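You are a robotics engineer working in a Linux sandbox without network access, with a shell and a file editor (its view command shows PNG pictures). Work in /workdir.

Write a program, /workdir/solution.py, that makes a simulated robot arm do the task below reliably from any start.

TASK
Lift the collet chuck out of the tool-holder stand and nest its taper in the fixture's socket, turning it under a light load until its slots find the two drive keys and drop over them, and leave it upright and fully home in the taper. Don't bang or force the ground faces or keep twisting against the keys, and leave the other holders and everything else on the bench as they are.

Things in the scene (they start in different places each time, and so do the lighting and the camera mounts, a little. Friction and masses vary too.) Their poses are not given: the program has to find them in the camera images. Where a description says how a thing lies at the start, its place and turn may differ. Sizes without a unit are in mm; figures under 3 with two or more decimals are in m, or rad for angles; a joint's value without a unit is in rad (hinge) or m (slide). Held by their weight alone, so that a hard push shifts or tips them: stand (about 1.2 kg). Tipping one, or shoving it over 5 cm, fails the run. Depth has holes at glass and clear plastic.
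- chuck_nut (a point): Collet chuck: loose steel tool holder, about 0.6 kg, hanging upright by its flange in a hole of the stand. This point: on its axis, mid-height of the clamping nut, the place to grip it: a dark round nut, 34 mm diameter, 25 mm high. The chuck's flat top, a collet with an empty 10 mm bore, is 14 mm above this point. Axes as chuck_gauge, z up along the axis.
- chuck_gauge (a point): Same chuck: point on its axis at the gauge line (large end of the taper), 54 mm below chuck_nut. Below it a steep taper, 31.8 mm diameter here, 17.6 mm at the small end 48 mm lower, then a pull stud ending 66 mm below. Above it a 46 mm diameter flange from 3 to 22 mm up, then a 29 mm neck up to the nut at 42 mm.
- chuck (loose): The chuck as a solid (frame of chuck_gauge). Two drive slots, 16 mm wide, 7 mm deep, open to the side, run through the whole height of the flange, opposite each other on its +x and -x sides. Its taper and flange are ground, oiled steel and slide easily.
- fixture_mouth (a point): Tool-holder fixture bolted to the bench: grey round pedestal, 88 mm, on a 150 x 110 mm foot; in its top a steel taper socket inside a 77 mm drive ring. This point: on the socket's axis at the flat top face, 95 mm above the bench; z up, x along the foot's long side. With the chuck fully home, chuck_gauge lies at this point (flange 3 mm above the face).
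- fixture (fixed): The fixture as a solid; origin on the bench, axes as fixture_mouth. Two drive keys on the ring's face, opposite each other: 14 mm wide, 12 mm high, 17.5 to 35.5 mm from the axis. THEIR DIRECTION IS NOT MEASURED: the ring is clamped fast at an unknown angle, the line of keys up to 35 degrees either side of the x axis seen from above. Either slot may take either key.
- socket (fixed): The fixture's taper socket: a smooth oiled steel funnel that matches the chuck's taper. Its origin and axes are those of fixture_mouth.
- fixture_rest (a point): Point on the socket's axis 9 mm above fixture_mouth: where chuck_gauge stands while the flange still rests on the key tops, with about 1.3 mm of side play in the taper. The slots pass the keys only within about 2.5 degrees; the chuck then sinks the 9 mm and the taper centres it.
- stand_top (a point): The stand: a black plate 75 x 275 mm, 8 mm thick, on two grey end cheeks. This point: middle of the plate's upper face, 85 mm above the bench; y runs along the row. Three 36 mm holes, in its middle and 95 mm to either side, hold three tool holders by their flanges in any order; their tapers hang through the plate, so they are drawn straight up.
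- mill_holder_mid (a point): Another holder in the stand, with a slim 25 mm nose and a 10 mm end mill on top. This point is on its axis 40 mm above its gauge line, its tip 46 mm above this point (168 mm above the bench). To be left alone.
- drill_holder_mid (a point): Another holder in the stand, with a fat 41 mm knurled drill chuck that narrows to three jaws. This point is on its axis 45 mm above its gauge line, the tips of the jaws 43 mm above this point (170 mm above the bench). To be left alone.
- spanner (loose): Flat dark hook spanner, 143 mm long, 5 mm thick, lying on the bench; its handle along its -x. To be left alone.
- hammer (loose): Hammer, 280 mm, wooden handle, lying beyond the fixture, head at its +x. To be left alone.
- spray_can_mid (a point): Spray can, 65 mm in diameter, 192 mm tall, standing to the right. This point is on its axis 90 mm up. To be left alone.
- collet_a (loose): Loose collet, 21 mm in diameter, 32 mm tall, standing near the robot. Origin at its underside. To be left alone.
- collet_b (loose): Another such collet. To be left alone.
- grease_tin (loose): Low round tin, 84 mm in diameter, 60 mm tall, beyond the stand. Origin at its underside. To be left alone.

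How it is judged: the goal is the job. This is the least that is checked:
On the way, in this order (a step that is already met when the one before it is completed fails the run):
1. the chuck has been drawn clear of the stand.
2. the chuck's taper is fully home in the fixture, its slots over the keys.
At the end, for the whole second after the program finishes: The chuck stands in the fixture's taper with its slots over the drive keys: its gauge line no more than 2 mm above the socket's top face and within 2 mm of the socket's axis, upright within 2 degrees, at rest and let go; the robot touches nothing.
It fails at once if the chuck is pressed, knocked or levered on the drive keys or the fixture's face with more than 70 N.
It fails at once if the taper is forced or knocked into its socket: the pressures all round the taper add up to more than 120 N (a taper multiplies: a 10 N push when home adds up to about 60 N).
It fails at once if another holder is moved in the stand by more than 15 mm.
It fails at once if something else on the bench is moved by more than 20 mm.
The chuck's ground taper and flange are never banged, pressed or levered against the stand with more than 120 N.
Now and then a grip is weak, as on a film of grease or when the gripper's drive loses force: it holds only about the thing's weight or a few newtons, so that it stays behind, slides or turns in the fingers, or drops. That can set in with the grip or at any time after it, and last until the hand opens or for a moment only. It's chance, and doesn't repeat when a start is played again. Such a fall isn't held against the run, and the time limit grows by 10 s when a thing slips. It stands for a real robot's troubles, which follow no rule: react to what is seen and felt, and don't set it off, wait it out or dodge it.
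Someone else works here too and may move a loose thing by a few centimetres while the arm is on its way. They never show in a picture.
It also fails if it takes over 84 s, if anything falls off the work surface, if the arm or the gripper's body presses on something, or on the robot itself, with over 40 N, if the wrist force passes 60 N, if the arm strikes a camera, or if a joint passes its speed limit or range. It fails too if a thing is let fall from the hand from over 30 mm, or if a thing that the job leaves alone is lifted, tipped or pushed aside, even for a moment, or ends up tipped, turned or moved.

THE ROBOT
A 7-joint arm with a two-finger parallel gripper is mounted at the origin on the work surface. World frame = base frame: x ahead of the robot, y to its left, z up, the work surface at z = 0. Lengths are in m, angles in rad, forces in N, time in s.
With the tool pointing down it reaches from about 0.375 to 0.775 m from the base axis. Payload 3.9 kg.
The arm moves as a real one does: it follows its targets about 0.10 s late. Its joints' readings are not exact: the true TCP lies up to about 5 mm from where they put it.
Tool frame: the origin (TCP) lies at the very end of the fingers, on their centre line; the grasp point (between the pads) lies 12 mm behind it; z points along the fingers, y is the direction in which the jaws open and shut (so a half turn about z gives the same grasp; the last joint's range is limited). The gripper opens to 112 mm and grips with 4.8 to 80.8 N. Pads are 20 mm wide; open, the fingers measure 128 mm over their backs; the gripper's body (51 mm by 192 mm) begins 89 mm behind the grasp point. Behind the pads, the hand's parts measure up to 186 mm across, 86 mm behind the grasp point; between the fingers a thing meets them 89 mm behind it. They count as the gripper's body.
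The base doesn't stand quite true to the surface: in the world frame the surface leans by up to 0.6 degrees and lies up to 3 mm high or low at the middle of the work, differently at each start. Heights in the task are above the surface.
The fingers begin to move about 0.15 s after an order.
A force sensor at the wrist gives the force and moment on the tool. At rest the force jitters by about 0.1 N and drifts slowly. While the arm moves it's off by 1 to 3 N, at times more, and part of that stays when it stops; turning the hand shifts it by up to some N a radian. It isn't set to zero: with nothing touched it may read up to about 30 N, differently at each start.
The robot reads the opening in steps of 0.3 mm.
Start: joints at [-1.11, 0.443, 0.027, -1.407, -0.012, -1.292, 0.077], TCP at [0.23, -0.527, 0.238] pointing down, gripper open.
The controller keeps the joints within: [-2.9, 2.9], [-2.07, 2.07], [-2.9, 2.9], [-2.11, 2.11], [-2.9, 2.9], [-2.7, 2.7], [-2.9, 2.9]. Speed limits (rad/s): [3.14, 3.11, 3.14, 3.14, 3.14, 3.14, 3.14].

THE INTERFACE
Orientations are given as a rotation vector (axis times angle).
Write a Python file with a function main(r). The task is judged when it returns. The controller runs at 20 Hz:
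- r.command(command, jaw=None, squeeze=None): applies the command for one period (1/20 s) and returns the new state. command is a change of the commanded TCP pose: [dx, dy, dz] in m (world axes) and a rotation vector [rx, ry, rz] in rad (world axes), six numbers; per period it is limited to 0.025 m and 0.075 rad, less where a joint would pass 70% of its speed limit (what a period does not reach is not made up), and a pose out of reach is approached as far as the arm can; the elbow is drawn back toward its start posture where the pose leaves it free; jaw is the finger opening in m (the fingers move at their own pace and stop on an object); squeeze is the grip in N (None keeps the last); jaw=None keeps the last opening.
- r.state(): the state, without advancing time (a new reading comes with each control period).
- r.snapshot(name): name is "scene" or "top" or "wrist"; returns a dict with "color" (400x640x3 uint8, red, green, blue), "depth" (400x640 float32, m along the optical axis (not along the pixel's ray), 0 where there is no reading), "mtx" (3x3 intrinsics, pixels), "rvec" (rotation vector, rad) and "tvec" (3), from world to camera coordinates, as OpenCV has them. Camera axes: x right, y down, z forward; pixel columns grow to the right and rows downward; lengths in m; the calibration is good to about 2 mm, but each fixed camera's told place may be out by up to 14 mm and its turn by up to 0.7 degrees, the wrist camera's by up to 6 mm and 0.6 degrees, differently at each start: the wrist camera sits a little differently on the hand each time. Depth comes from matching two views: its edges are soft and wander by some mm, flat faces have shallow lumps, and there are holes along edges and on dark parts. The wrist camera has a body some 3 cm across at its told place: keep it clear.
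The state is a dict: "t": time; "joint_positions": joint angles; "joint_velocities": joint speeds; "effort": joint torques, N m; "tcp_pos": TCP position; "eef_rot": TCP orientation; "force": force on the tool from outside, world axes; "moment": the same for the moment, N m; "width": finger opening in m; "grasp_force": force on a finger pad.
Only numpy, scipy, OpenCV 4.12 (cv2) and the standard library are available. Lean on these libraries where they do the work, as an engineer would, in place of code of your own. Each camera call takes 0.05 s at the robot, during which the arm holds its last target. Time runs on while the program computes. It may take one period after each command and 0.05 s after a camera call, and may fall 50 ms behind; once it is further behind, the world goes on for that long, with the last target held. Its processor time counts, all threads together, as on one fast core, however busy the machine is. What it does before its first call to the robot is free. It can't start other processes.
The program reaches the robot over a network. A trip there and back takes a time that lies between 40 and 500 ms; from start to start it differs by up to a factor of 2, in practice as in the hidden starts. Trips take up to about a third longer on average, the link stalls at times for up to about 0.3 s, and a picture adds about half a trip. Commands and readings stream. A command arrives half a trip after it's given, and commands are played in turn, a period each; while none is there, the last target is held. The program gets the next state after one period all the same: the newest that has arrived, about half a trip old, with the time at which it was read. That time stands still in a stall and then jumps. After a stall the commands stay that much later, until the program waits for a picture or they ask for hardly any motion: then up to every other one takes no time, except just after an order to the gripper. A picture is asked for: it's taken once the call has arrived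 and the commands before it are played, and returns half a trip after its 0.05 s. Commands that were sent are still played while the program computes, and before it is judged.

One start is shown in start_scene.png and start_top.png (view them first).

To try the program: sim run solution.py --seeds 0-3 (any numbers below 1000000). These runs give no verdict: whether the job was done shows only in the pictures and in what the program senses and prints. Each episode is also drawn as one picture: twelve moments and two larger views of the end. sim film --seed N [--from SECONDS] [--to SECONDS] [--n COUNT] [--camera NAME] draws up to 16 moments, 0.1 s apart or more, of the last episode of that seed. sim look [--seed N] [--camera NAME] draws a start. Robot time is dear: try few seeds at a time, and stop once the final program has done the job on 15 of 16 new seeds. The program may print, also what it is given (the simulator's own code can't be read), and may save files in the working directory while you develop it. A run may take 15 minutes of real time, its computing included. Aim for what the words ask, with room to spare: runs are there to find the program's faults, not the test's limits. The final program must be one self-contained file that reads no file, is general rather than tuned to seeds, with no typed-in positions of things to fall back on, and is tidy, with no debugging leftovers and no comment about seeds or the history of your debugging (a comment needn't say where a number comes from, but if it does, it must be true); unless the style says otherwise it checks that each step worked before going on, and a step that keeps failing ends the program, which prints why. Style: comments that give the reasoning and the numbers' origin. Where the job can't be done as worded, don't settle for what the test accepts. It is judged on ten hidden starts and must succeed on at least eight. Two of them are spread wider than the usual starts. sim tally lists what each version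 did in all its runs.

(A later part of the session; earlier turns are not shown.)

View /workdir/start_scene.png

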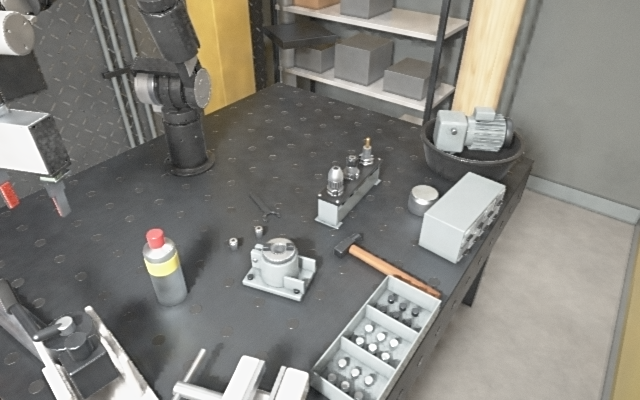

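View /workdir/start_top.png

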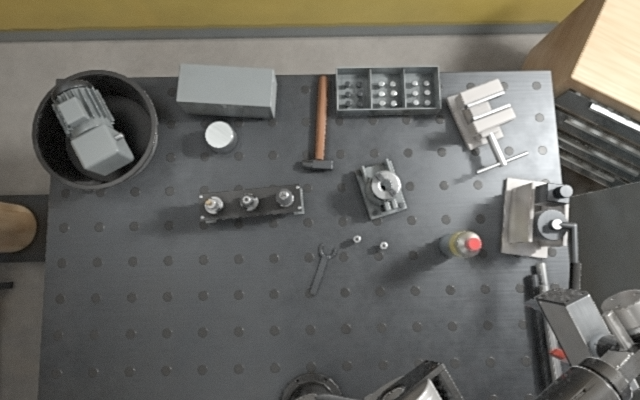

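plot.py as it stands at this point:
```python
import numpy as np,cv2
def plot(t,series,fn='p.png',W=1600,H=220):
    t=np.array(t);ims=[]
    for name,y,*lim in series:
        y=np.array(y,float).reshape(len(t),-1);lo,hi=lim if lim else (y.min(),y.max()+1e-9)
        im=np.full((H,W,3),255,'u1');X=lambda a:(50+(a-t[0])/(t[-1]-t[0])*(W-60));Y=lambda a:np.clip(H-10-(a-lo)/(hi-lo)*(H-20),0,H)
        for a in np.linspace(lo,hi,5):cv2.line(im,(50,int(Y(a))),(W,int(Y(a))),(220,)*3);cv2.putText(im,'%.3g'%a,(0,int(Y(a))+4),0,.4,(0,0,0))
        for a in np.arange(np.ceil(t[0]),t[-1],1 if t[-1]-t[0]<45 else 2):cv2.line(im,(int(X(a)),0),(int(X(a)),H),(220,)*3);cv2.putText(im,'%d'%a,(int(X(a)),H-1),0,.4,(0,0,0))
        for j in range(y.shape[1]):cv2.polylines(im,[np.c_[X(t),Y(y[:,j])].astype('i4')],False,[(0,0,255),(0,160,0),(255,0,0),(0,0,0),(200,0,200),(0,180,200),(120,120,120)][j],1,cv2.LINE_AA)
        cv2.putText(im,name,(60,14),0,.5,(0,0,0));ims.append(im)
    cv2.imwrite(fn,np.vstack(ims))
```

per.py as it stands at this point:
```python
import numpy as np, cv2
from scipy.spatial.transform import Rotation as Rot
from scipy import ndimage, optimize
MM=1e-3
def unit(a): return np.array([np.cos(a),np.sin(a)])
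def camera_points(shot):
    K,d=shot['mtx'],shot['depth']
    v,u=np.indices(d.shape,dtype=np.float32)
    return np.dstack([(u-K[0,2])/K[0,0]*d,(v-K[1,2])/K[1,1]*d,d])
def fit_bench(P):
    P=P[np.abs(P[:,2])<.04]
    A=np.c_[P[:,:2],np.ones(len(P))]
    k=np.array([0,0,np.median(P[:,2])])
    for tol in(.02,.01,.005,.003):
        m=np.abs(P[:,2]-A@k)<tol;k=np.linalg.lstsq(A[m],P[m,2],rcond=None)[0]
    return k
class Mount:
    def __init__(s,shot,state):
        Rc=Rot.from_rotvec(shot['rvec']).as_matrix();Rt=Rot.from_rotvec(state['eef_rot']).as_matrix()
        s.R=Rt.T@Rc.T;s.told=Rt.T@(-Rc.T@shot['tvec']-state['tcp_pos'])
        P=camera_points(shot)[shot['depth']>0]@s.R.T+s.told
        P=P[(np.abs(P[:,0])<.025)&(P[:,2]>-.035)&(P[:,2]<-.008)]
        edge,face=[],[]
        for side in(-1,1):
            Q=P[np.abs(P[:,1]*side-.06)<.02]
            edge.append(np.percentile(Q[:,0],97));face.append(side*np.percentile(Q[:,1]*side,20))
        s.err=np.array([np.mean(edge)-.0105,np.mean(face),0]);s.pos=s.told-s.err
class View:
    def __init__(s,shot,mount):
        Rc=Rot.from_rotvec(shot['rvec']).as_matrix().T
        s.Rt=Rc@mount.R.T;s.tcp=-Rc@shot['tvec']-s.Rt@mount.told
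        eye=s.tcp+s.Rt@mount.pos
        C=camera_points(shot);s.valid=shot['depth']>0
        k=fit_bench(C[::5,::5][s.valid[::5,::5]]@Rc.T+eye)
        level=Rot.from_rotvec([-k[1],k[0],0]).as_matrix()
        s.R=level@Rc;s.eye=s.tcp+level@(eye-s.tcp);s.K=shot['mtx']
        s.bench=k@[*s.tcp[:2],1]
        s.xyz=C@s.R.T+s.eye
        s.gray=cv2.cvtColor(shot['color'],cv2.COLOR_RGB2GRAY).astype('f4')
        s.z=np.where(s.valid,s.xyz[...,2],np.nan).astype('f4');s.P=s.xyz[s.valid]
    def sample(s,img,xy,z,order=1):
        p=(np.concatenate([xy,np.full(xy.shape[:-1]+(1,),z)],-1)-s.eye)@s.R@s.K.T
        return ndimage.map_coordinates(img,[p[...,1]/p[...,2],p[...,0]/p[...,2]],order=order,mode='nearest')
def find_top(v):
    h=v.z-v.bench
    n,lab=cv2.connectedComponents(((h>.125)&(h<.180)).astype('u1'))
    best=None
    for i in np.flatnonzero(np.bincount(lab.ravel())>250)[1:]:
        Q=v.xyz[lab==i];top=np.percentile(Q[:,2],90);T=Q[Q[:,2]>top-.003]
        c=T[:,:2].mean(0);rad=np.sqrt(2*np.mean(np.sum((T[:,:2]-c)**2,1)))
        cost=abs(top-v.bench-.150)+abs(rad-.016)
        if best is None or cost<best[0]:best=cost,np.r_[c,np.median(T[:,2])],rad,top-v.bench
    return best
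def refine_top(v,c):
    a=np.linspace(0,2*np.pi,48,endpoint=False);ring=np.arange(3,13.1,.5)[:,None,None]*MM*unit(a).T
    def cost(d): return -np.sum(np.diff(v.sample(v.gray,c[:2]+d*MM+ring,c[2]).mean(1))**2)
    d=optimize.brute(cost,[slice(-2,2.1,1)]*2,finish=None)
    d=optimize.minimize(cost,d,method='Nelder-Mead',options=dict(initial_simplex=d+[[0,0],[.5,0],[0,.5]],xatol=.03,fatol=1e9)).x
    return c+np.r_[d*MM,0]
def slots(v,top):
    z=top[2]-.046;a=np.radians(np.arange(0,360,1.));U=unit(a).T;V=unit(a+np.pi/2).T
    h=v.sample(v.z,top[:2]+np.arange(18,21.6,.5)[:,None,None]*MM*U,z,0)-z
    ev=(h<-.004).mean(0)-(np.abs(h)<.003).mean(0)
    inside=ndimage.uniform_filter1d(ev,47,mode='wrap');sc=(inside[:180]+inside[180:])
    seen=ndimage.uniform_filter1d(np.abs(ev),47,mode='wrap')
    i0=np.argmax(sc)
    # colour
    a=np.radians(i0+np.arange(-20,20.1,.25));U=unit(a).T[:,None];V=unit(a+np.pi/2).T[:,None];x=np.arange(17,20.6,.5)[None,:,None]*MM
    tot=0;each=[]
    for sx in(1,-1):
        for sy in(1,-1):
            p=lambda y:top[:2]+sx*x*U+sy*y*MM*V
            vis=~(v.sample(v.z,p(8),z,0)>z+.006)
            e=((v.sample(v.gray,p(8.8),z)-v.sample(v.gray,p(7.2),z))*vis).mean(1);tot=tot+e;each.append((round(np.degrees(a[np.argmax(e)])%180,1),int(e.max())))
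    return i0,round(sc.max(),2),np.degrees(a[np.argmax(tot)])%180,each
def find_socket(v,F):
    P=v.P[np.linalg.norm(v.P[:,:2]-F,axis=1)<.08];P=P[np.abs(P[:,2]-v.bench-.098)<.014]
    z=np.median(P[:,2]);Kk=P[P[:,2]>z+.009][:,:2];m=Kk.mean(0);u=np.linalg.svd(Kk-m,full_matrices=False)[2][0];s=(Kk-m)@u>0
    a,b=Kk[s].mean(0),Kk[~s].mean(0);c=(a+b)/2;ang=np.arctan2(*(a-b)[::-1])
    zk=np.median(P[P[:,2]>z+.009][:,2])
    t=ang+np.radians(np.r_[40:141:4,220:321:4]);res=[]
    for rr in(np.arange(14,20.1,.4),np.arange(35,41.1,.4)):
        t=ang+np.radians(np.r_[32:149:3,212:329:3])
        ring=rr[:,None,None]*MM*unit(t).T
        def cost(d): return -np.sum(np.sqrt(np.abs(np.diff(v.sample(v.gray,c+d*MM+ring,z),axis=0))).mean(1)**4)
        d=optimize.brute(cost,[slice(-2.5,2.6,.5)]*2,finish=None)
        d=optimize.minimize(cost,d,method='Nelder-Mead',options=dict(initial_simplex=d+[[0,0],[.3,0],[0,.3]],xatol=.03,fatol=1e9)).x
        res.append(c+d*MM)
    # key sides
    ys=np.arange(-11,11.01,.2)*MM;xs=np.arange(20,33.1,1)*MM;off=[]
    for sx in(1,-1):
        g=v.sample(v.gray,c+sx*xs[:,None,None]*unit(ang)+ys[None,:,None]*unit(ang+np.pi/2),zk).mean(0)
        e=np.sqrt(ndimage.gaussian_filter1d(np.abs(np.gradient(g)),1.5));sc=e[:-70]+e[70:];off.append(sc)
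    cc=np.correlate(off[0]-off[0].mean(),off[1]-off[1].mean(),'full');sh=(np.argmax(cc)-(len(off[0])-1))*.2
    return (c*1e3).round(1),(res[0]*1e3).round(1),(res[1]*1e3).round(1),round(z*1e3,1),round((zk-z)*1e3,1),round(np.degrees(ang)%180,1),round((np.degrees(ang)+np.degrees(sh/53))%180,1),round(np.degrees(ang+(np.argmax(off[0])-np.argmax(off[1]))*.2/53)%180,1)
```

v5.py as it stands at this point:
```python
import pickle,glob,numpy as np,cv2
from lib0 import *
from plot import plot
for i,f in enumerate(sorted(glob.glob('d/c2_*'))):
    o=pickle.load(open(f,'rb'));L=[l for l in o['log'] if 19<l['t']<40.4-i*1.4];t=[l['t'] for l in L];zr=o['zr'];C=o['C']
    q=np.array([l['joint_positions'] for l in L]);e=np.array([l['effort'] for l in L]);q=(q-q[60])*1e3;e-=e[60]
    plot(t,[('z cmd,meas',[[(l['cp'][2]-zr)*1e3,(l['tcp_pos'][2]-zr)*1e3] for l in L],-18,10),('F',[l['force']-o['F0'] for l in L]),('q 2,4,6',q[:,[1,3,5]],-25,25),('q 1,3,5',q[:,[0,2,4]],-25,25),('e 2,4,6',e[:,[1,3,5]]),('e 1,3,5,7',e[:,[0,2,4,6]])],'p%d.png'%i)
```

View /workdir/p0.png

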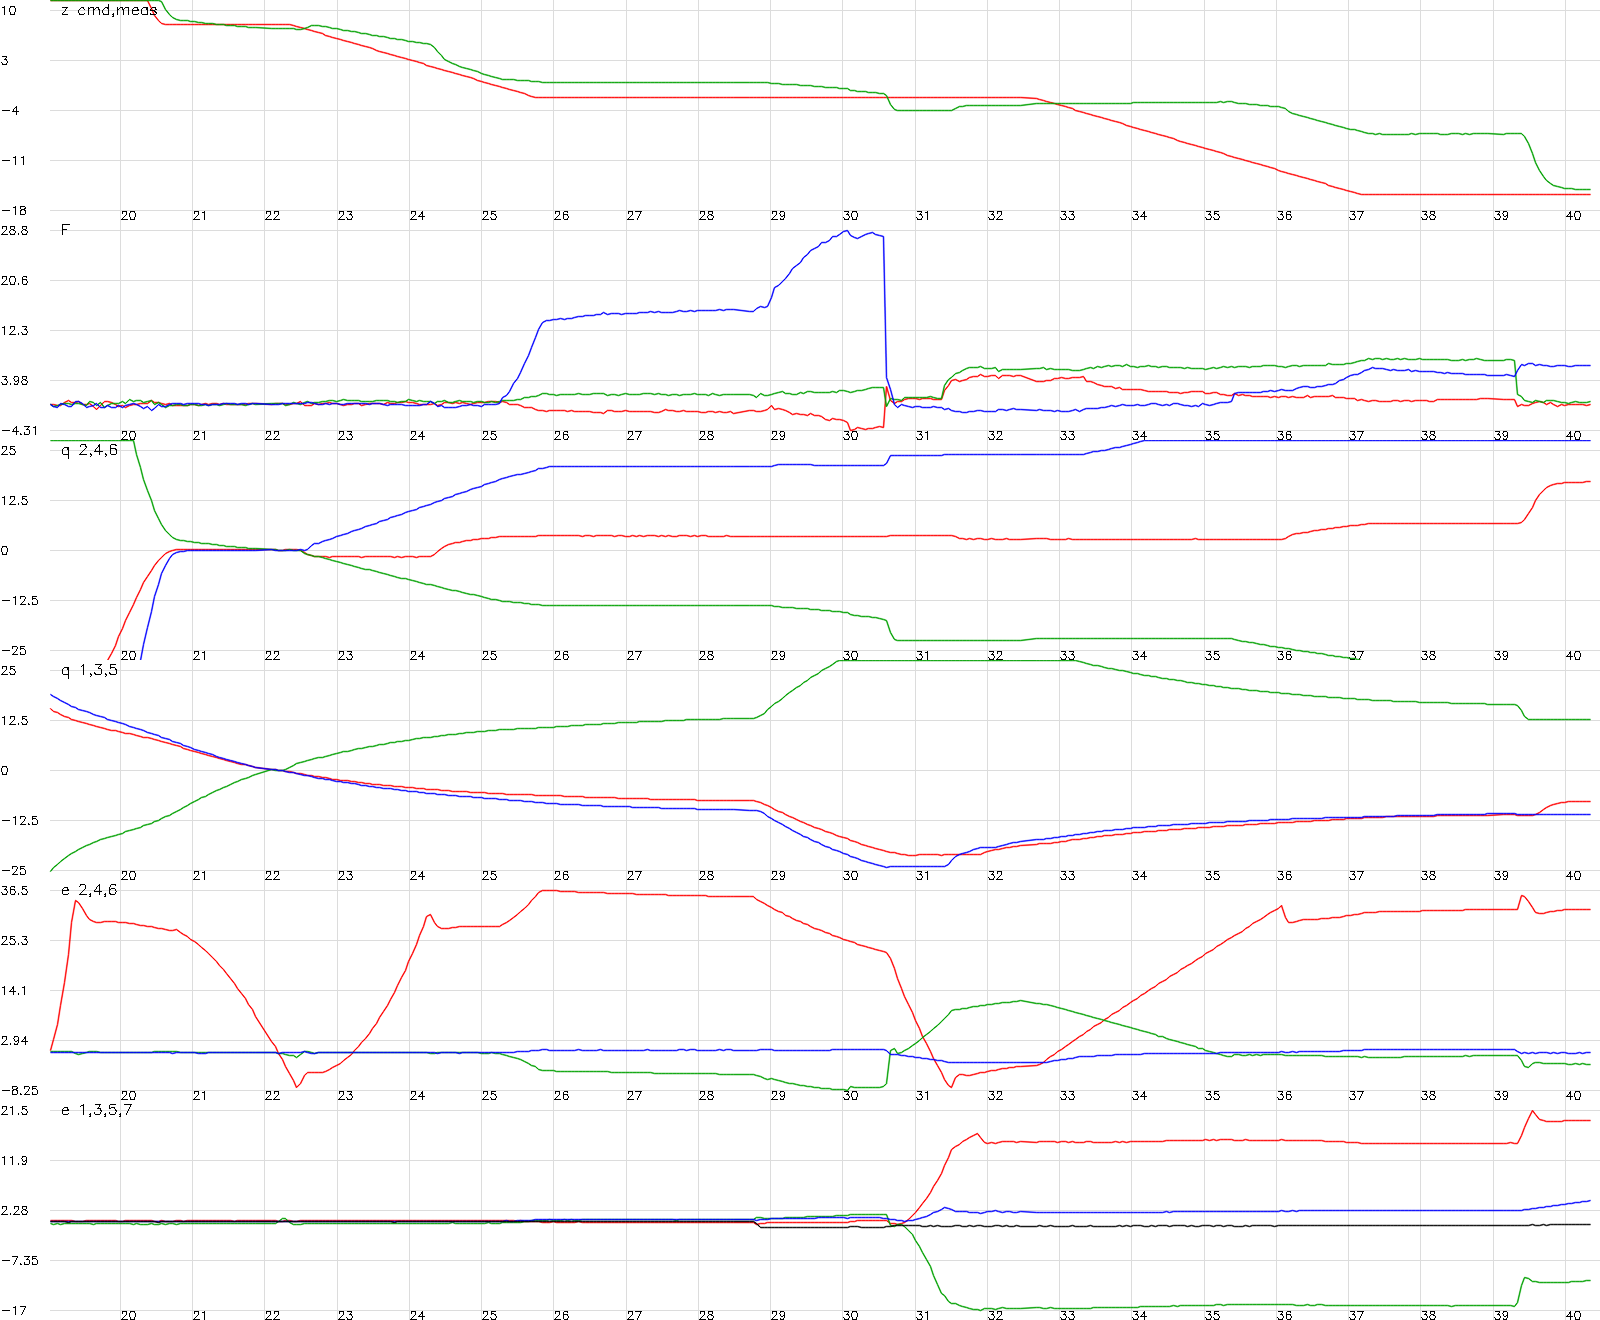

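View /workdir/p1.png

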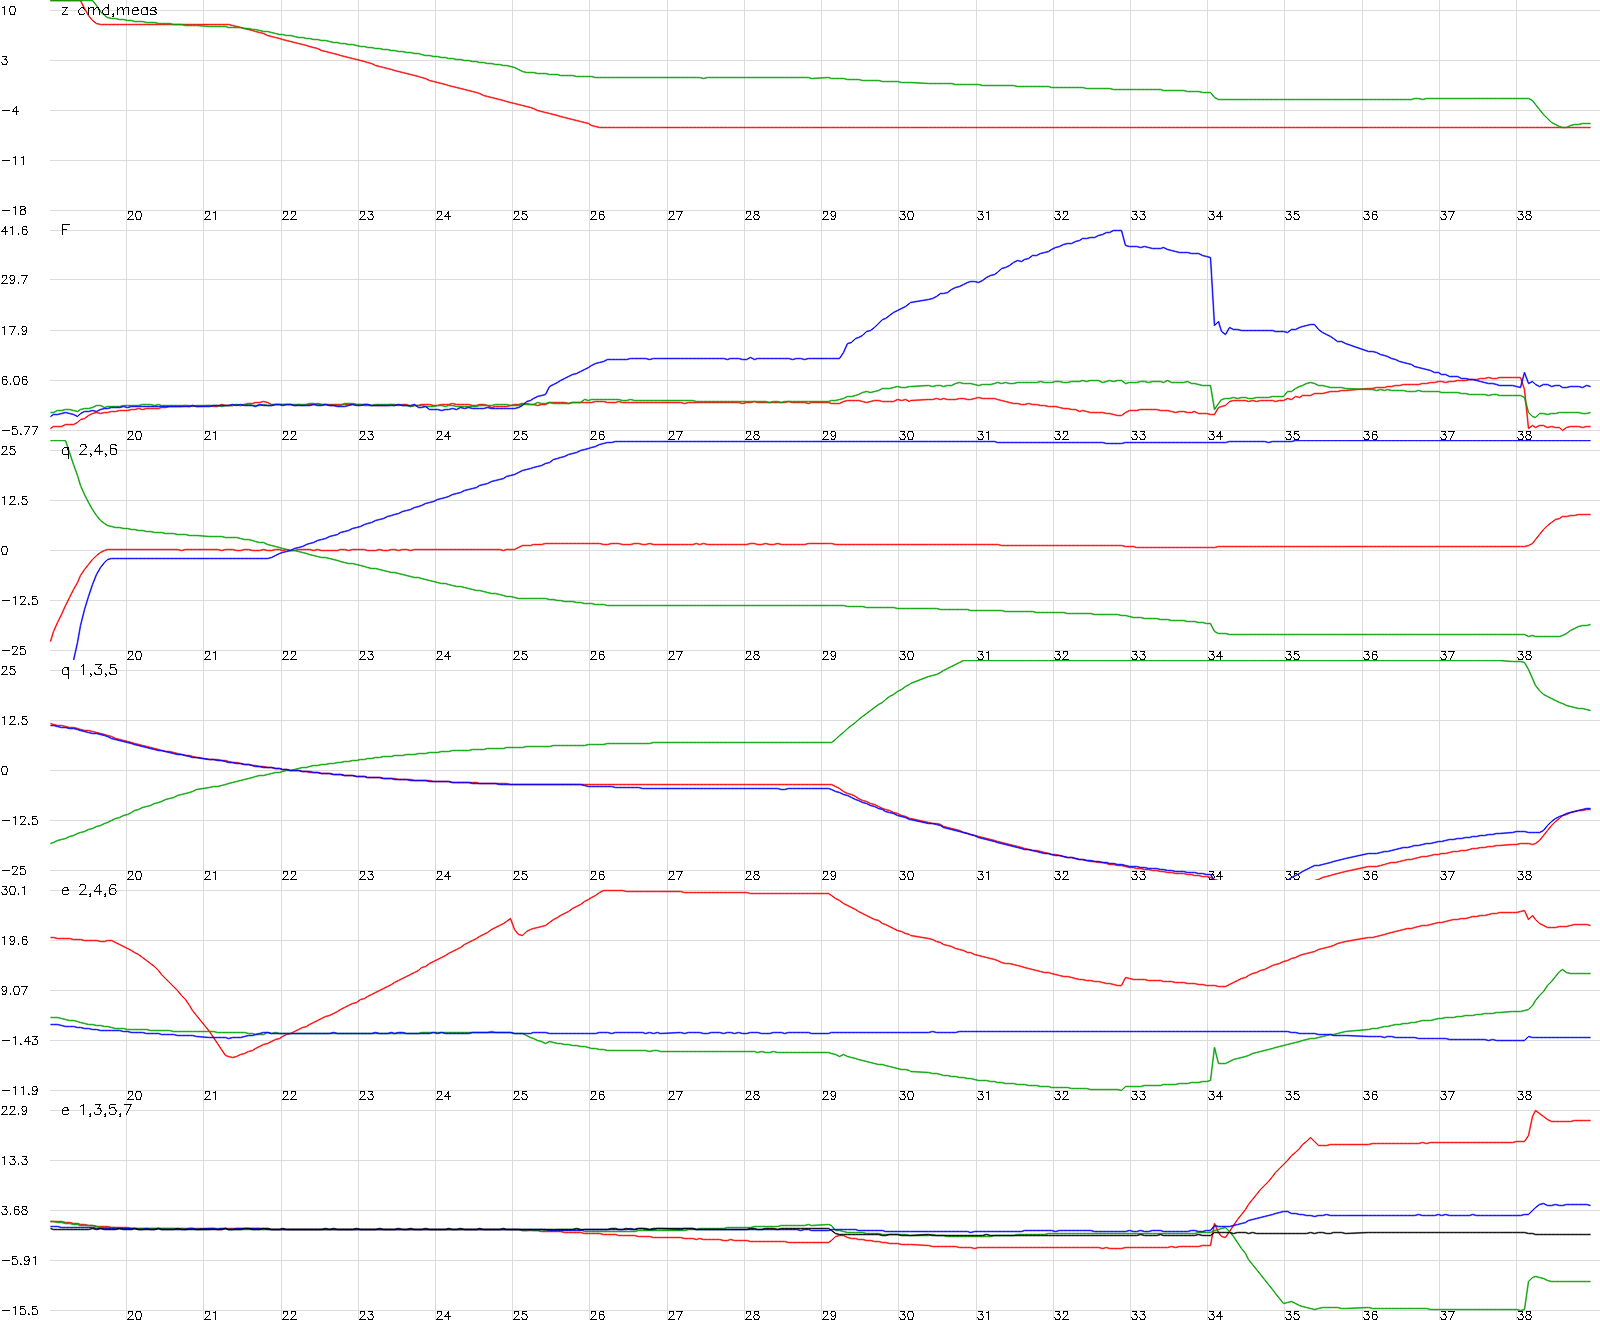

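```bash
cd /workdir; cat > solution.py <<'E'
"""Move the collet chuck from its stand into the fixture, slots over the drive keys.

The top camera finds stand and fixture roughly. The wrist camera, calibrated on
the fingers, then measures socket, keys, chuck and slots from close by. The chuck
is set on the key tops a few degrees short of the seen fit, turned under a light
load until that load vanishes, lowered, let go and checked in a last picture.

Sizes marked "given" come from the task's description. Units: m, rad, N, s.
"""
from dataclasses import dataclass

import cv2
import numpy as np
from scipy import ndimage, optimize
from scipy.spatial.transform import Rotation

MM = 1e-3
DEG = np.pi / 180
DT = 0.05
UP = np.array([0.0, 0.0, 1.0])

# Given geometry. Heights on the chuck are counted from its gauge line.
CHUCK_TOP = 68 * MM
FLANGE_TOP = 22 * MM
STUD_LENGTH = 66 * MM
NUT_DIAMETER = 34 * MM
TOP_IN_STAND = 150 * MM      # plate 85, less 3 from flange to gauge line, plus 68
FACE_HEIGHT = 95 * MM
KEY_HEIGHT = 12 * MM
REST_GAP = 9 * MM            # gauge line over the face while the flange is on the keys
HOLDER_TIPS = 170 * MM

# The fingertips go 36 mm below the chuck's top: the pads cover the whole nut and
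# end 10 mm above the flange, so the chuck can yield upward between them.
GRIP_DEPTH = 36 * MM
JAW_WIDE = 112 * MM
JAW_CLEAR = 64 * MM          # 15 mm beside the nut, well inside the neighbours at 95 mm
FIRM = 40.0
LIGHT = 7.0

LEAD = 7 * DEG               # the 2.5 degree window plus 4.5 for the cameras' error
TOUCH = 3.5                  # half the chuck's weight, well above the sensor's drift


class Failure(Exception):
    """A step cannot be done; the text says why."""


class Lost(Exception):
    """The chuck is no longer properly in the fingers."""


def unit(angle):
    return np.stack([np.cos(angle), np.sin(angle)], axis=-1)


def line_near(angle, reference):
    """Of the two directions of a line, the one nearer to the reference."""
    return reference + (angle - reference + np.pi / 2) % np.pi - np.pi / 2


def azimuth(point):
    return np.arctan2(point[1], point[0])


# ---------------------------------------------------------------- vision

def camera_points(shot):
    k, depth = shot["mtx"], shot["depth"]
    row, col = np.indices(depth.shape, dtype=np.float32)
    return np.dstack([(col - k[0, 2]) / k[0, 0] * depth,
                      (row - k[1, 2]) / k[1, 1] * depth, depth])


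def camera_pose(shot):
    rot = Rotation.from_rotvec(shot["rvec"]).as_matrix().T
    return rot, -rot @ shot["tvec"]


def fit_bench(points):
    """Plane z = a x + b y + c of the bench, shedding low clutter step by step."""
    points = points[np.abs(points[:, 2]) < 40 * MM]
    if len(points) < 200:
        raise Failure("the bench is not visible in the depth picture")
    design = np.c_[points[:, :2], np.ones(len(points))]
    plane = np.array([0, 0, np.median(points[:, 2])])
    for tolerance in (20 * MM, 10 * MM, 6 * MM, 4 * MM):
        near = np.abs(points[:, 2] - design @ plane) < tolerance
        plane = np.linalg.lstsq(design[near], points[near, 2], rcond=None)[0]
    return plane


def survey(shot):
    """Rough stand centre, row direction and fixture centre from the top camera."""
    rot, eye = camera_pose(shot)
    points = camera_points(shot)[shot["depth"] > 0] @ rot.T + eye
    reach = np.hypot(points[:, 0], points[:, 1])
    points = points[(points[:, 0] > 0.1) & (reach > 0.25) & (reach < 0.9)]
    plane = fit_bench(points[::7])
    height = points[:, 2] - points[:, :2] @ plane[:2] - plane[2]
    raised = (height > 65 * MM) & (height < 200 * MM)
    xy, height = points[raised, :2], height[raised]

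    cells = ((xy - xy.min(0)) / (4 * MM)).astype(int)
    grid = np.zeros(cells.max(0) + 1, np.uint8)
    grid[tuple(cells.T)] = 1
    grid = cv2.morphologyEx(grid, cv2.MORPH_CLOSE, np.ones((3, 3), np.uint8))
    labels = cv2.connectedComponents(grid)[1][tuple(cells.T)]

    # Each blob's misfit, in mm, to the given outline and height of the two things.
    stands, fixtures = [], []
    for label in np.flatnonzero(np.bincount(labels) > 150):
        blob, h = xy[labels == label], height[labels == label] / MM
        centre, (a, b), angle = cv2.minAreaRect((blob / MM).astype(np.float32))
        if a < b:
            a, b, angle = b, a, angle + 90
        stands.append((abs(a - 275) + abs(b - 75) + 2 * abs(np.median(h) - 85),
                       np.array(centre) * MM, angle * DEG))
        if (h > 85).sum() > 100:
            misfit = (abs(a - 88) + abs(b - 88) + 2 * abs(np.median(h) - 95)
                      + 2 * abs(np.percentile(h, 95) - 103))
            fixtures.append((misfit, np.median(blob[h > 85], axis=0)))
    if not stands or not fixtures:
        return None
    stand, fixture = (min(found, key=lambda f: f[0]) for found in (stands, fixtures))
    if stand[0] > 100 or fixture[0] > 100:
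        return None
    return stand[1], stand[2], fixture[1]


class Mount:
    """Where the wrist camera really sits, from how it sees the wide-open fingers."""

    # Depth puts the near edge of the 20 mm pads 10.5 mm from their centre line:
    # with that value, views of one thing from opposite hand yaws agree.
    PAD_EDGE = 10.5 * MM

    def __init__(self, shot, state):
        rot, eye = camera_pose(shot)
        tool = Rotation.from_rotvec(state["eef_rot"]).as_matrix()
        self.rot = tool.T @ rot
        self.told = tool.T @ (eye - state["tcp_pos"])
        p = camera_points(shot)[shot["depth"] > 0] @ self.rot.T + self.told
        p = p[(np.abs(p[:, 0]) < 25 * MM) & (p[:, 2] > -35 * MM) & (p[:, 2] < -8 * MM)]
        edges, faces = [], []
        for side in (-1, 1):
            finger = p[np.abs(side * p[:, 1] - 60 * MM) < 20 * MM]
            if len(finger) < 100:
                raise Failure("the wrist camera does not see both fingers")
            edges.append(np.percentile(finger[:, 0], 97))
            faces.append(side * np.percentile(side * finger[:, 1], 20))
        self.true = self.told - [np.mean(edges) - self.PAD_EDGE, np.mean(faces), 0]


class View:
    """A wrist picture in world axes, levelled on the bench about the TCP.

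    Levelling takes out the camera's turn error, so upright things are upright,
    while the finger calibration keeps places near the TCP right.
    """

    def __init__(self, shot, mount):
        rot, told_eye = camera_pose(shot)
        self.tool = rot @ mount.rot.T
        self.tcp = told_eye - self.tool @ mount.told
        self.yaw = azimuth(self.tool[:, 0])
        arm = self.tool @ mount.true
        local, valid = camera_points(shot), shot["depth"] > 0
        plane = fit_bench(local[::5, ::5][valid[::5, ::5]] @ rot.T + self.tcp + arm)
        level = Rotation.from_rotvec([-plane[1], plane[0], 0]).as_matrix()
        self.rot, self.eye, self.mtx = level @ rot, self.tcp + level @ arm, shot["mtx"]
        self.bench = plane @ [*self.tcp[:2], 1]
        self.xyz = local @ self.rot.T + self.eye
        self.xyz[~valid] = np.nan
        self.z = self.xyz[..., 2]
        self.points = self.xyz[valid]
        self.gray = cv2.cvtColor(shot["color"], cv2.COLOR_RGB2GRAY).astype(np.float32)

    def _sample(self, image, xy, z, order):
        world = np.concatenate([xy, np.full(xy.shape[:-1] + (1,), z)], axis=-1)
        p = (world - self.eye) @ self.rot @ self.mtx.T
        return ndimage.map_coordinates(image, [p[..., 1] / p[..., 2], p[..., 0] / p[..., 2]],
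                                       order=order, mode="nearest")

    def gray_at(self, xy, z):
        return self._sample(self.gray, xy, z, 1)

    def relief_at(self, xy, z):
        """How far above z the surface lies that is seen toward these points."""
        return self._sample(self.z, xy, z, 0) - z

    def near(self, xy, radius):
        offset = self.points[:, :2] - xy
        return self.points[np.einsum("ij,ij->i", offset, offset) < radius ** 2]


def best_shift(score, span):
    """The xy shift within +-span mm that maximises score: a 1 mm grid, then a simplex."""
    def cost(shift):
        return -score(shift * MM)
    start = optimize.brute(cost, [slice(-span, span + 0.1, 1.0)] * 2, finish=None)
    options = dict(initial_simplex=start + [[0, 0], [0.5, 0], [0, 0.5]], xatol=0.04, fatol=np.inf)
    return optimize.minimize(cost, start, method="Nelder-Mead", options=options).x * MM


@dataclass
class Socket:
    xy: np.ndarray
    face: float
    keys: float


def ring_centre(view, xy, face, keys, radii):
    """Centre of the ring's circular edges in colour; depth edges wander too much."""
    around = keys + np.r_[32:149:4, 212:329:4] * DEG    # leaves out the keys
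    rings = [r[:, None, None] * MM * unit(around) for r in radii]

    def sharpness(shift):
        steps = (np.abs(np.diff(view.gray_at(xy + shift + r, face), axis=0)) for r in rings)
        return sum(np.sum(np.sqrt(s).mean(1) ** 4) for s in steps)
    return xy + best_shift(sharpness, 3)


def find_socket(view, rough):
    """The empty socket and the direction of its keys, or None."""
    p = view.near(rough, 80 * MM)
    p = p[np.abs(p[:, 2] - view.bench - FACE_HEIGHT - 4 * MM) < 14 * MM]
    if len(p) < 1500:
        return None
    face = np.median(p[:, 2])
    tops = p[p[:, 2] > face + 0.75 * KEY_HEIGHT, :2]
    if len(tops) < 200:
        return None
    spread = tops - tops.mean(0)
    side = spread @ np.linalg.svd(spread, full_matrices=False)[2][0] > 0
    a, b = tops[side].mean(0), tops[~side].mean(0)
    pitch = 53 * MM                                     # given: 17.5 to 35.5 mm from the axis
    if abs(np.linalg.norm(a - b) - pitch) > 5 * MM:
        return None
    keys = azimuth(a - b)
    bore, rim = np.arange(14, 20.1, 0.4), np.arange(35, 41.1, 0.4)
    xy = ring_centre(view, (a + b) / 2, face, keys, [bore, rim])

    # What is left of the angle shows as a sideways shift between the two keys'
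    # pairs of side edges, 14 mm apart.
    step = 0.2 * MM
    across = np.arange(-55, 56)[None, :, None] * step * unit(keys + np.pi / 2)
    along = np.arange(20, 34)[:, None, None] * MM * unit(keys)
    pairs = []
    for sign in (1, -1):
        profile = view.gray_at(xy + sign * along + across, face + KEY_HEIGHT).mean(0)
        edge = np.sqrt(ndimage.gaussian_filter1d(np.abs(np.gradient(profile)), 1.5))
        pair = edge[:-70] + edge[70:]
        pairs.append(pair - pair.mean())
    shift = np.argmax(np.correlate(*pairs, "full")) - (len(pairs[0]) - 1)
    keys += np.clip(shift * step / pitch, -2 * DEG, 2 * DEG)
    return Socket(xy, face, line_near(keys, azimuth(xy)))


def find_top(view, low, high, near=None, radius=None):
    """Centre of the chuck's flat top between two heights, or None.

    It is the only level disc of its size there: the other holders end in a
    10 mm cutter and in three jaws, both about 20 mm higher.
    """
    region = (view.z > low - 10 * MM) & (view.z < high + 25 * MM)
    # Fingers are left out by their place in the tool frame; the top is about 30 mm wide.
    local = (view.xyz[region] - view.tcp) @ view.tool
    region[region] = (local[:, 2] > 8 * MM) | (np.abs(local[:, 1]) < 15 * MM) | (local[:, 0] > 25 * MM)
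    if near is not None:
        region[region] = np.linalg.norm(view.xyz[region][:, :2] - near, axis=1) < radius
    labels = cv2.connectedComponents(region.astype(np.uint8))[1][region]
    points, best = view.xyz[region], None
    for label in np.flatnonzero(np.bincount(labels) > 300):
        blob = points[labels == label]
        top = blob[blob[:, 2] > np.percentile(blob[:, 2], 90) - 3 * MM]
        centre = np.r_[top[:, :2].mean(0), np.median(top[:, 2])]
        size = np.sqrt(2 * np.mean(np.sum((top[:, :2] - centre[:2]) ** 2, axis=1)))
        misfit = abs(size - 15 * MM)
        if low < centre[2] < high and misfit < 2 * MM and (best is None or misfit < best[0]):
            best = misfit, centre
    if best is None:
        return None

    # Depth's soft edges pull the centre toward the camera; the collet's bore
    # and rim in colour are concentric circles and do not.
    centre = best[1]
    rings = np.arange(3, 13.1, 0.5)[:, None, None] * MM * unit(np.arange(48) * 7.5 * DEG)

    def sharpness(shift):
        return np.sum(np.diff(view.gray_at(centre[:2] + shift + rings, centre[2]).mean(1)) ** 2)
    return centre + np.r_[best_shift(sharpness, 4), 0]


def find_slots(view, top):
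    """Direction of the line of slots in the flange under this top."""
    z = top[2] - (CHUCK_TOP - FLANGE_TOP)
    # Depth, all round: a slot spans 47 degrees at 20 mm from the axis. Where the
    # nut hides the flange there is no vote either way.
    circle = np.arange(18, 21.6, 0.5)[:, None, None] * MM * unit(np.arange(360) * DEG)
    relief = view.relief_at(top[:2] + circle, z)
    vote = (relief < -4 * MM).mean(0) - (np.abs(relief) < 3 * MM).mean(0)
    vote = ndimage.uniform_filter1d(vote, 47, mode="wrap")
    rough = np.argmax(vote[:180] + vote[180:]) * DEG

    # Colour, near that: the step in brightness over the walls, 8 mm either side.
    angles = rough + np.arange(-8, 8.1, 0.25) * DEG
    along = np.arange(17, 20.6, 0.5)[None, :, None] * MM * unit(angles)[:, None]
    across = unit(angles + np.pi / 2)[:, None] * MM
    score = np.zeros(len(angles))
    for end in (1, -1):
        for side in (1, -1):
            wall = top[:2] + end * along + side * 8 * across
            seen = ~(view.relief_at(wall, z) > 6 * MM)
            step = (view.gray_at(wall + side * 0.8 * across, z)
                    - view.gray_at(wall - side * 0.8 * across, z))
            score += np.sqrt(np.abs((step * seen).mean(1)))
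    return angles[np.argmax(ndimage.gaussian_filter1d(score, 4))]


# ---------------------------------------------------------------- motion

def hand_down(yaw):
    return Rotation.from_euler("xz", [np.pi, yaw])


class Arm:
    """Keeps the commanded pose (hand down, at some yaw) and the newest state."""

    def __init__(self, robot):
        self.robot = robot
        self.state = robot.state()
        self.pos = self.state["tcp_pos"].copy()
        self.rot = Rotation.from_rotvec(self.state["eef_rot"])
        self.yaw = azimuth(self.rot.as_matrix()[:, 0])
        self.fresh = True

    @property
    def tcp(self):
        return self.state["tcp_pos"]

    @property
    def force(self):
        return self.state["force"]

    def step(self, shift=(0, 0, 0), turn=0.0, **grip):
        self.pos, self.yaw = self.pos + shift, self.yaw + turn
        rot = hand_down(self.yaw)
        before = self.state["t"]
        self.state = self.robot.command(np.r_[shift, (rot * self.rot.inv()).as_rotvec()], **grip)
        self.rot, self.fresh = rot, self.state["t"] > before

    def wait(self, seconds):
        for _ in range(round(seconds / DT)):
            self.step()

    def mean(self, key, periods=5):
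        readings = []
        for _ in range(periods):
            self.step()
            readings.append(self.state[key])
        return np.mean(readings, axis=0)

    def move(self, goal, yaw=None, speed=0.25, stop=None):
        """A straight move with soft ends at this peak speed; False if stop() ended it."""
        shift = np.asarray(goal) - self.pos
        turn = 0.0 if yaw is None else yaw - self.yaw
        length = np.linalg.norm(shift)
        # This profile peaks at 1.5 times its mean speed and at 6 length / time^2,
        # held to 1.5 m/s^2; 1 rad/s is two thirds of what a period may turn.
        seconds = max(1.5 * length / speed, np.sqrt(6 * length / 1.5), 1.5 * abs(turn) / 1.0, 0.2)
        u = np.linspace(0, 1, int(seconds / DT) + 2)
        for share in np.diff(u * u * (3 - 2 * u)):
            while stop and not self.fresh:    # no guarded motion without readings
                self.step()
            if stop and stop():
                return False
            self.step(shift * share, turn * share)
        return True

    def settle(self, tolerance=1.0 * MM, seconds=1.2):
        """Wait until the servo has worked off the few mm that joint friction leaves."""
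        for _ in range(round(seconds / DT)):
            self.step()
            still = np.abs(self.state["joint_velocities"]).max() < 0.04
            if still and np.linalg.norm(self.tcp - self.pos) < tolerance:
                return

    def set_jaw(self, jaw, squeeze=None):
        """Order the fingers and wait until they are there or press on something."""
        self.step(jaw=jaw, squeeze=squeeze)
        for _ in range(round(2.5 / DT)):
            self.step()
            if abs(self.state["width"] - jaw) < 1 * MM:
                return
            if jaw == 0 and self.state["grasp_force"] > 0.8 * squeeze:
                return


# ---------------------------------------------------------------- the job

class Job:
    def __init__(self, robot):
        self.robot = robot
        self.arm = Arm(robot)
        self.mount = Mount(robot.snapshot("wrist"), robot.state())
        self.socket = None
        self.stand = None
        self.slot_offset = 0.0    # the slots' direction less the hand's yaw
        self.hanging = None       # wrist force with the chuck hanging free

    def say(self, text):
        print(f"{self.arm.state['t']:5.1f} s  {text}")

    def look(self):
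        view = View(self.robot.snapshot("wrist"), self.mount)
        self.arm.step()
        return view

    def run(self):
        for _ in range(3):
            found = survey(self.robot.snapshot("top"))
            if found:
                break
        else:
            raise Failure("the top camera does not show both stand and fixture")
        self.stand, self.row, fixture = found
        self.measure_socket(fixture)
        self.draw_from_stand()
        self.carry()
        self.enter()
        self.seat()

    def measure_socket(self, rough):
        arm = self.arm
        # The way leads past the 192 mm spray can.
        arm.move([*rough, 0.25], azimuth(rough), speed=0.4)
        for _ in range(3):
            arm.move([*rough, FACE_HEIGHT + 45 * MM])
            arm.settle(3 * MM)
            self.socket = find_socket(self.look(), rough)
            if self.socket:
                break
        else:
            raise Failure("the socket and its two keys are not seen")
        self.say(f"socket at {np.round(self.socket.xy / MM, 1)} mm, "
                 f"keys at {self.socket.keys / DEG:.1f} deg")

    def top_in_stand(self, view, near=None, radius=None):
        z = view.bench + TOP_IN_STAND
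        return find_top(view, z - 6 * MM, z + 6 * MM, near, radius)

    def locate_in_stand(self):
        """Look down on the whole row, with the fingers beside it and out of the way."""
        arm = self.arm
        yaw = line_near(self.row + np.pi / 2, azimuth(self.stand))
        z = HOLDER_TIPS + 40 * MM
        arm.move([*arm.pos[:2], max(z, arm.pos[2])])
        for back in (70 * MM, 110 * MM, 30 * MM):
            arm.move([*(self.stand - back * unit(yaw)), z], yaw, speed=0.4)
            arm.settle(4 * MM)
            top = self.top_in_stand(self.look(), self.stand, 0.2)
            if top is not None:
                return top
        raise Failure("no collet chuck is seen in the stand")

    def grip_in_stand(self):
        """Take the nut with one slot facing the camera; False if the chuck was not there."""
        arm = self.arm
        top = self.locate_in_stand()
        arm.step(jaw=JAW_CLEAR)
        yaw = arm.yaw
        for _ in range(4):
            arm.move([*top[:2], top[2] + 40 * MM], yaw)
            arm.settle(2 * MM)
            view = self.look()
            top = self.top_in_stand(view, top[:2], 70 * MM)
            if top is None:
                return False
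            slots = find_slots(view, top)
            yaw = line_near(slots, azimuth(top))
            if np.linalg.norm(top[:2] - view.tcp[:2]) < 8 * MM and abs(yaw - arm.yaw) < 40 * DEG:
                break
        else:
            return False
        arm.move([*top[:2], top[2] + 10 * MM], yaw)
        arm.settle(2 * MM)
        view = self.look()
        top = self.top_in_stand(view, top[:2], 30 * MM)
        if top is None or np.linalg.norm(top[:2] - view.tcp[:2]) > 8 * MM:
            return False
        slots = line_near(find_slots(view, top), yaw)
        return self.close_on(top, slots)

    def close_on(self, top, slots):
        arm = self.arm
        free = arm.force
        reached = arm.move(top - GRIP_DEPTH * UP, speed=0.07,
                           stop=lambda: np.linalg.norm(arm.force - free) > 8)
        if not reached:
            return False
        arm.settle(0.7 * MM)
        seen = self.top_in_hand(self.look())
        if seen is None or np.linalg.norm(seen[:2] - top[:2]) > 3 * MM:
            return False
        self.empty = arm.mean("force", 3)
        arm.set_jaw(0, FIRM)
        self.slot_offset = slots - arm.yaw
        return self.holding()

    def holding(self):
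        return abs(self.arm.state["width"] - NUT_DIAMETER) < 3 * MM

    @staticmethod
    def top_in_hand(view):
        z = view.tcp[2] + GRIP_DEPTH
        return find_top(view, z - 30 * MM, z + 14 * MM, view.tcp[:2], 24 * MM)

    def draw_from_stand(self):
        arm = self.arm
        for _ in range(4):
            if self.grip_in_stand():
                start = arm.pos
                arm.move(start + 25 * MM * UP, speed=0.06)
                arm.settle(2 * MM, 0.4)
                view = self.look()
                top = self.top_in_hand(view)
                if top is not None and self.holding() and top[2] - view.tcp[2] > GRIP_DEPTH - 4 * MM:
                    self.offset = view.tool.T @ (top - view.tcp)
                    self.say(f"gripped, top at {np.round(self.offset / MM, 1)} mm in the hand, "
                             f"weight {self.empty[2] - arm.force[2]:.1f} N")
                    return
                self.say("the chuck slid in the fingers: setting it back")
                arm.move(start, speed=0.03, stop=lambda: arm.force[2] - self.empty[2] > -1)
            else:
                self.say("the chuck is not where it was seen: looking again")
            arm.set_jaw(JAW_CLEAR)
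        raise Failure("the chuck could not be drawn from the stand")

    def tcp_for(self, gap, yaw):
        """TCP place that holds the gauge line this far over the socket's face."""
        top = np.r_[self.socket.xy, self.socket.face + gap + CHUCK_TOP]
        return top - hand_down(yaw).apply(self.offset)

    def carry(self):
        arm = self.arm
        yaw = self.socket.keys - self.slot_offset - LEAD
        goal = self.tcp_for(STUD_LENGTH + KEY_HEIGHT + 12 * MM, yaw)
        z = goal[2]
        way = np.linspace(arm.pos[:2], goal[:2], 40)
        here = arm.pos[:2]
        along = unit(self.row)
        place = np.clip(np.round((here - self.stand) @ along / (95 * MM)), -1, 1)
        for hole in {-1, 0, 1} - {place}:
            other = here + (hole - place) * 95 * MM * along
            if np.linalg.norm(way - other, axis=1).min() < 65 * MM:
                z = goal[2] + HOLDER_TIPS - FACE_HEIGHT - KEY_HEIGHT + 5 * MM
        arm.move([*here, z], speed=0.25)
        arm.move([*goal[:2], z], yaw, speed=0.4)
        if not self.holding():
            raise Lost
        if z > goal[2]:
            arm.move(goal)
        arm.settle(2 * MM, 0.3)

    def enter(self):
        arm = self.arm
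        view = self.look()
        top = self.top_in_hand(view)
        if top is None or not self.holding():
            raise Lost
        self.offset = view.tool.T @ (top - view.tcp)
        self.say(f"over the socket, top at {np.round(self.offset / MM, 1)} mm in the hand")
        free = arm.force
        if not arm.move(self.tcp_for(REST_GAP + 4 * MM, arm.yaw), speed=0.06,
                        stop=lambda: np.linalg.norm(arm.force - free) > 6):
            raise Failure("blocked")
        arm.settle(1.5 * MM, 0.3)
        self.hanging = arm.mean("force")

    def load(self):
        return self.arm.force[2] - self.hanging[2]

    def gap(self):
        view = self.look()
        top = find_top(view, self.socket.face + CHUCK_TOP - 5 * MM, self.socket.face + CHUCK_TOP + 20 * MM,
                       self.socket.xy, 24 * MM)
        ring = view.near(self.socket.xy, 36 * MM)
        ring = ring[np.abs(ring[:, 2] - self.socket.face) < 4 * MM]
        gap = top[2] - np.median(ring[:, 2]) - CHUCK_TOP
        self.say(f"gap {gap / MM:.1f} off {np.round((top[:2] - self.socket.xy) / MM, 1)} in hand {np.round(view.tool.T @ (top - view.tcp) / MM, 1)} slots {(line_near(find_slots(view, top), self.socket.keys) - self.socket.keys) / DEG:.1f}")
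        return gap, view

    def seat(self):
        arm = self.arm
        arm.step(squeeze=LIGHT)
        end = arm.yaw + 2.5 * LEAD
        floor = arm.pos[2] - 25 * MM
        rest = None
        while arm.yaw < end and arm.pos[2] > floor:
            if not arm.fresh:
                arm.step()
            elif self.load() > TOUCH:
                rest, last = arm.tcp[2], arm.yaw
                arm.step(turn=4 * DEG * DT)
            elif rest is not None and arm.tcp[2] < rest - 2 * MM:
                break
            else:
                arm.step(-3 * MM * DT * UP)
        self.say(f"dropped at {(arm.yaw + self.slot_offset - self.socket.keys) / DEG:.1f}")
        gap, view = self.gap()
        home = view.tcp[2] - gap
        while arm.tcp[2] > home + 1.2 * MM and self.load() < TOUCH + 1 and arm.pos[2] > home - 10 * MM:
            arm.step(-arm.fresh * (4 if arm.tcp[2] > home + 3.5 * MM else 2) * MM * DT * UP if False else -(4 if arm.tcp[2] > home + 3.5 * MM else 2) * MM * DT * UP * arm.fresh)
        self.gap()
        arm.set_jaw(JAW_CLEAR)
        arm.move(arm.pos + 70 * MM * UP)
        arm.settle(3 * MM)
        self.gap()


def main(r):
    try:
        Job(r).run()
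    except Failure as failure:
        print(f"Stopped: {failure}")
E
sed -i 's/-arm.fresh \* (4 if arm.tcp\[2\] > home + 3.5 \* MM else 2) \* MM \* DT \* UP if False else //' solution.py
cat > rec.py <<'E'

import pickle as _pk, traceback as _tb
class _Rec:
    def __init__(s,r):
        s.r=r;s.log=[];s.shots=[];st=r.state();s.p=st['tcp_pos'].copy();s.R=Rotation.from_rotvec(st['eef_rot']);s.s0=st;s.sq=0
    def state(s):return s.r.state()
    def command(s,c,**k):
        st=s.r.command(c,**k);s.p=s.p+c[:3];s.R=Rotation.from_rotvec(c[3:])*s.R
        s.log.append(dict(st,cp=s.p,cr=s.R.as_rotvec(),k=k));return st
    def snapshot(s,n):
        c=s.r.snapshot(n);s.shots.append(dict(c,name=n,t=s.r.state()['t']));return c
_main=main
def main(r):
    R=_Rec(r)
    try:_main(R)
    except Exception:print(_tb.format_exc())
    tag='%d'%(abs(R.shots[1]['tvec'][1])*1e6%1e5);print('TAG',tag)
    _pk.dump(dict(log=R.log,shots=R.shots,s0=R.s0),open('d/r_%s.pkl'%tag,'wb'))
E
cat > dev.sh <<'E'
#!/bin/bash
cat ${2:-solution.py} rec.py > dev.py; sim run dev.py --seeds $1 | tee out.txt | grep -v drawn
awk '/^seed .*: ran/{s=$2;sub(":","",s)} /TAG/{system("mv d/r_"$2".pkl d/s"s".pkl")}' out.txt
E
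chmod +x dev.sh
cat > pl.py <<'E'
import pickle,sys,numpy as np
from scipy.spatial.transform import Rotation as Rot
from plot import plot
o=pickle.load(open('d/s%s.pkl'%sys.argv[1],'rb'));a,b=float(sys.argv[2]),float(sys.argv[3])
L=[l for l in o['log'] if a<l['t']<b];t=[l['t'] for l in L];g=lambda k:np.array([l[k] for l in L])
z0=g('tcp_pos')[:,2].min();yaw=lambda k:np.degrees(np.unwrap(np.arctan2(*Rot.from_rotvec(g(k)).as_matrix()[:,1::-1,0].T)))
plot(t,[('z cmd,meas',(np.c_[g('cp')[:,2],g('tcp_pos')[:,2]]-z0)*1e3,-8,24),('xy err',(g('tcp_pos')-g('cp'))[:,:2]*1e3,-3,3),('F',g('force')-g('force')[:8].mean(0)),('Mxy',(g('moment')-g('moment')[:8].mean(0))[:,:2]),('Mz',g('moment')[:,2]),('yaw',np.c_[yaw('cr'),yaw('eef_rot')]),('grip,w',np.c_[g('grasp_force'),g('width')*1e3],0,44)],sys.argv[4] if len(sys.argv)>4 else 'p.png',H=170)
E
./dev.sh 2-4
```

```text
seed 2: ran (26.38 s)
  peaks (forces smoothed over 0.04 s; joint_speed as a share of its limit): {'wrist_N': 8.2, 'joint_speed': 0.26}
  printed:
      4.4 s  socket at [ 582.2 -131.2] mm, keys at 8.9 deg
     12.2 s  gripped, top at [  1.1   0.5 -36.6] mm in the hand, weight 7.0 N
     15.9 s  over the socket, top at [  0.7   0.6 -36.6] mm in the hand
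     21.8 s  dropped at -4.6
     21.9 s  gap 4.1 off [0.3 0. ] in hand [  0.8   0.6 -35.9] slots -4.9
     23.4 s  gap 0.6 off [ 0.6 -1.2] in hand [  1.3   0.9 -35.5] slots -1.6
     25.0 s  gap -2.3 off [-0.2 -0.7] in hand [ 0.5  3.  35.5] slots -3.1
    TAG 90642
seed 3: ran (29.47 s)
  peaks (forces smoothed over 0.04 s; joint_speed as a share of its limit): {'wrist_N': 6.63, 'joint_speed': 0.3}
  printed:
      4.2 s  socket at [ 588.6 -181.5] mm, keys at -17.7 deg
     14.8 s  gripped, top at [  1.6   0.3 -36.2] mm in the hand, weight 5.4 N
     18.7 s  over the socket, top at [  1.8   0.2 -36.2] mm in the hand
     25.5 s  dropped at -2.8
     25.7 s  gap 4.7 off [ 0.4 -0.4] in hand [  1.9   0.3 -35.8] slots -3.3
     26.6 s  gap 1.0 off [ 0.2 -0.5] in hand [  2.    0.4 -35.7] slots -2.6
     28.1 s  gap -2.3 off [-1.  -0.4] in hand [ 1.4  0.6 35.2] slots -1.1
    TAG 61149
seed 4: ran (26.48 s)
  peaks (forces smoothed over 0.04 s; joint_speed as a share of its limit): {'wrist_N': 8.35, 'joint_speed': 0.25}
  printed:
      4.6 s  socket at [586.9 -94.8] mm, keys at -15.4 deg
     12.3 s  gripped, top at [ -0.2   0.2 -35.4] mm in the hand, weight 7.2 N
     15.9 s  over the socket, top at [ -0.4   0.5 -35.4] mm in the hand
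     22.2 s  dropped at -4.2
     22.4 s  gap 3.8 off [ 0.3 -0.2] in hand [ -0.5   0.4 -34.8] slots -3.3
     23.7 s  gap 0.9 off [ 0.1 -1. ] in hand [ -0.2   0.6 -34.6] slots -1.3
     25.1 s  gap -2.4 off [ 0.3 -0.2] in hand [ 0.8  2.3 36.4] slots -1.6
    TAG 78346
3 run
```

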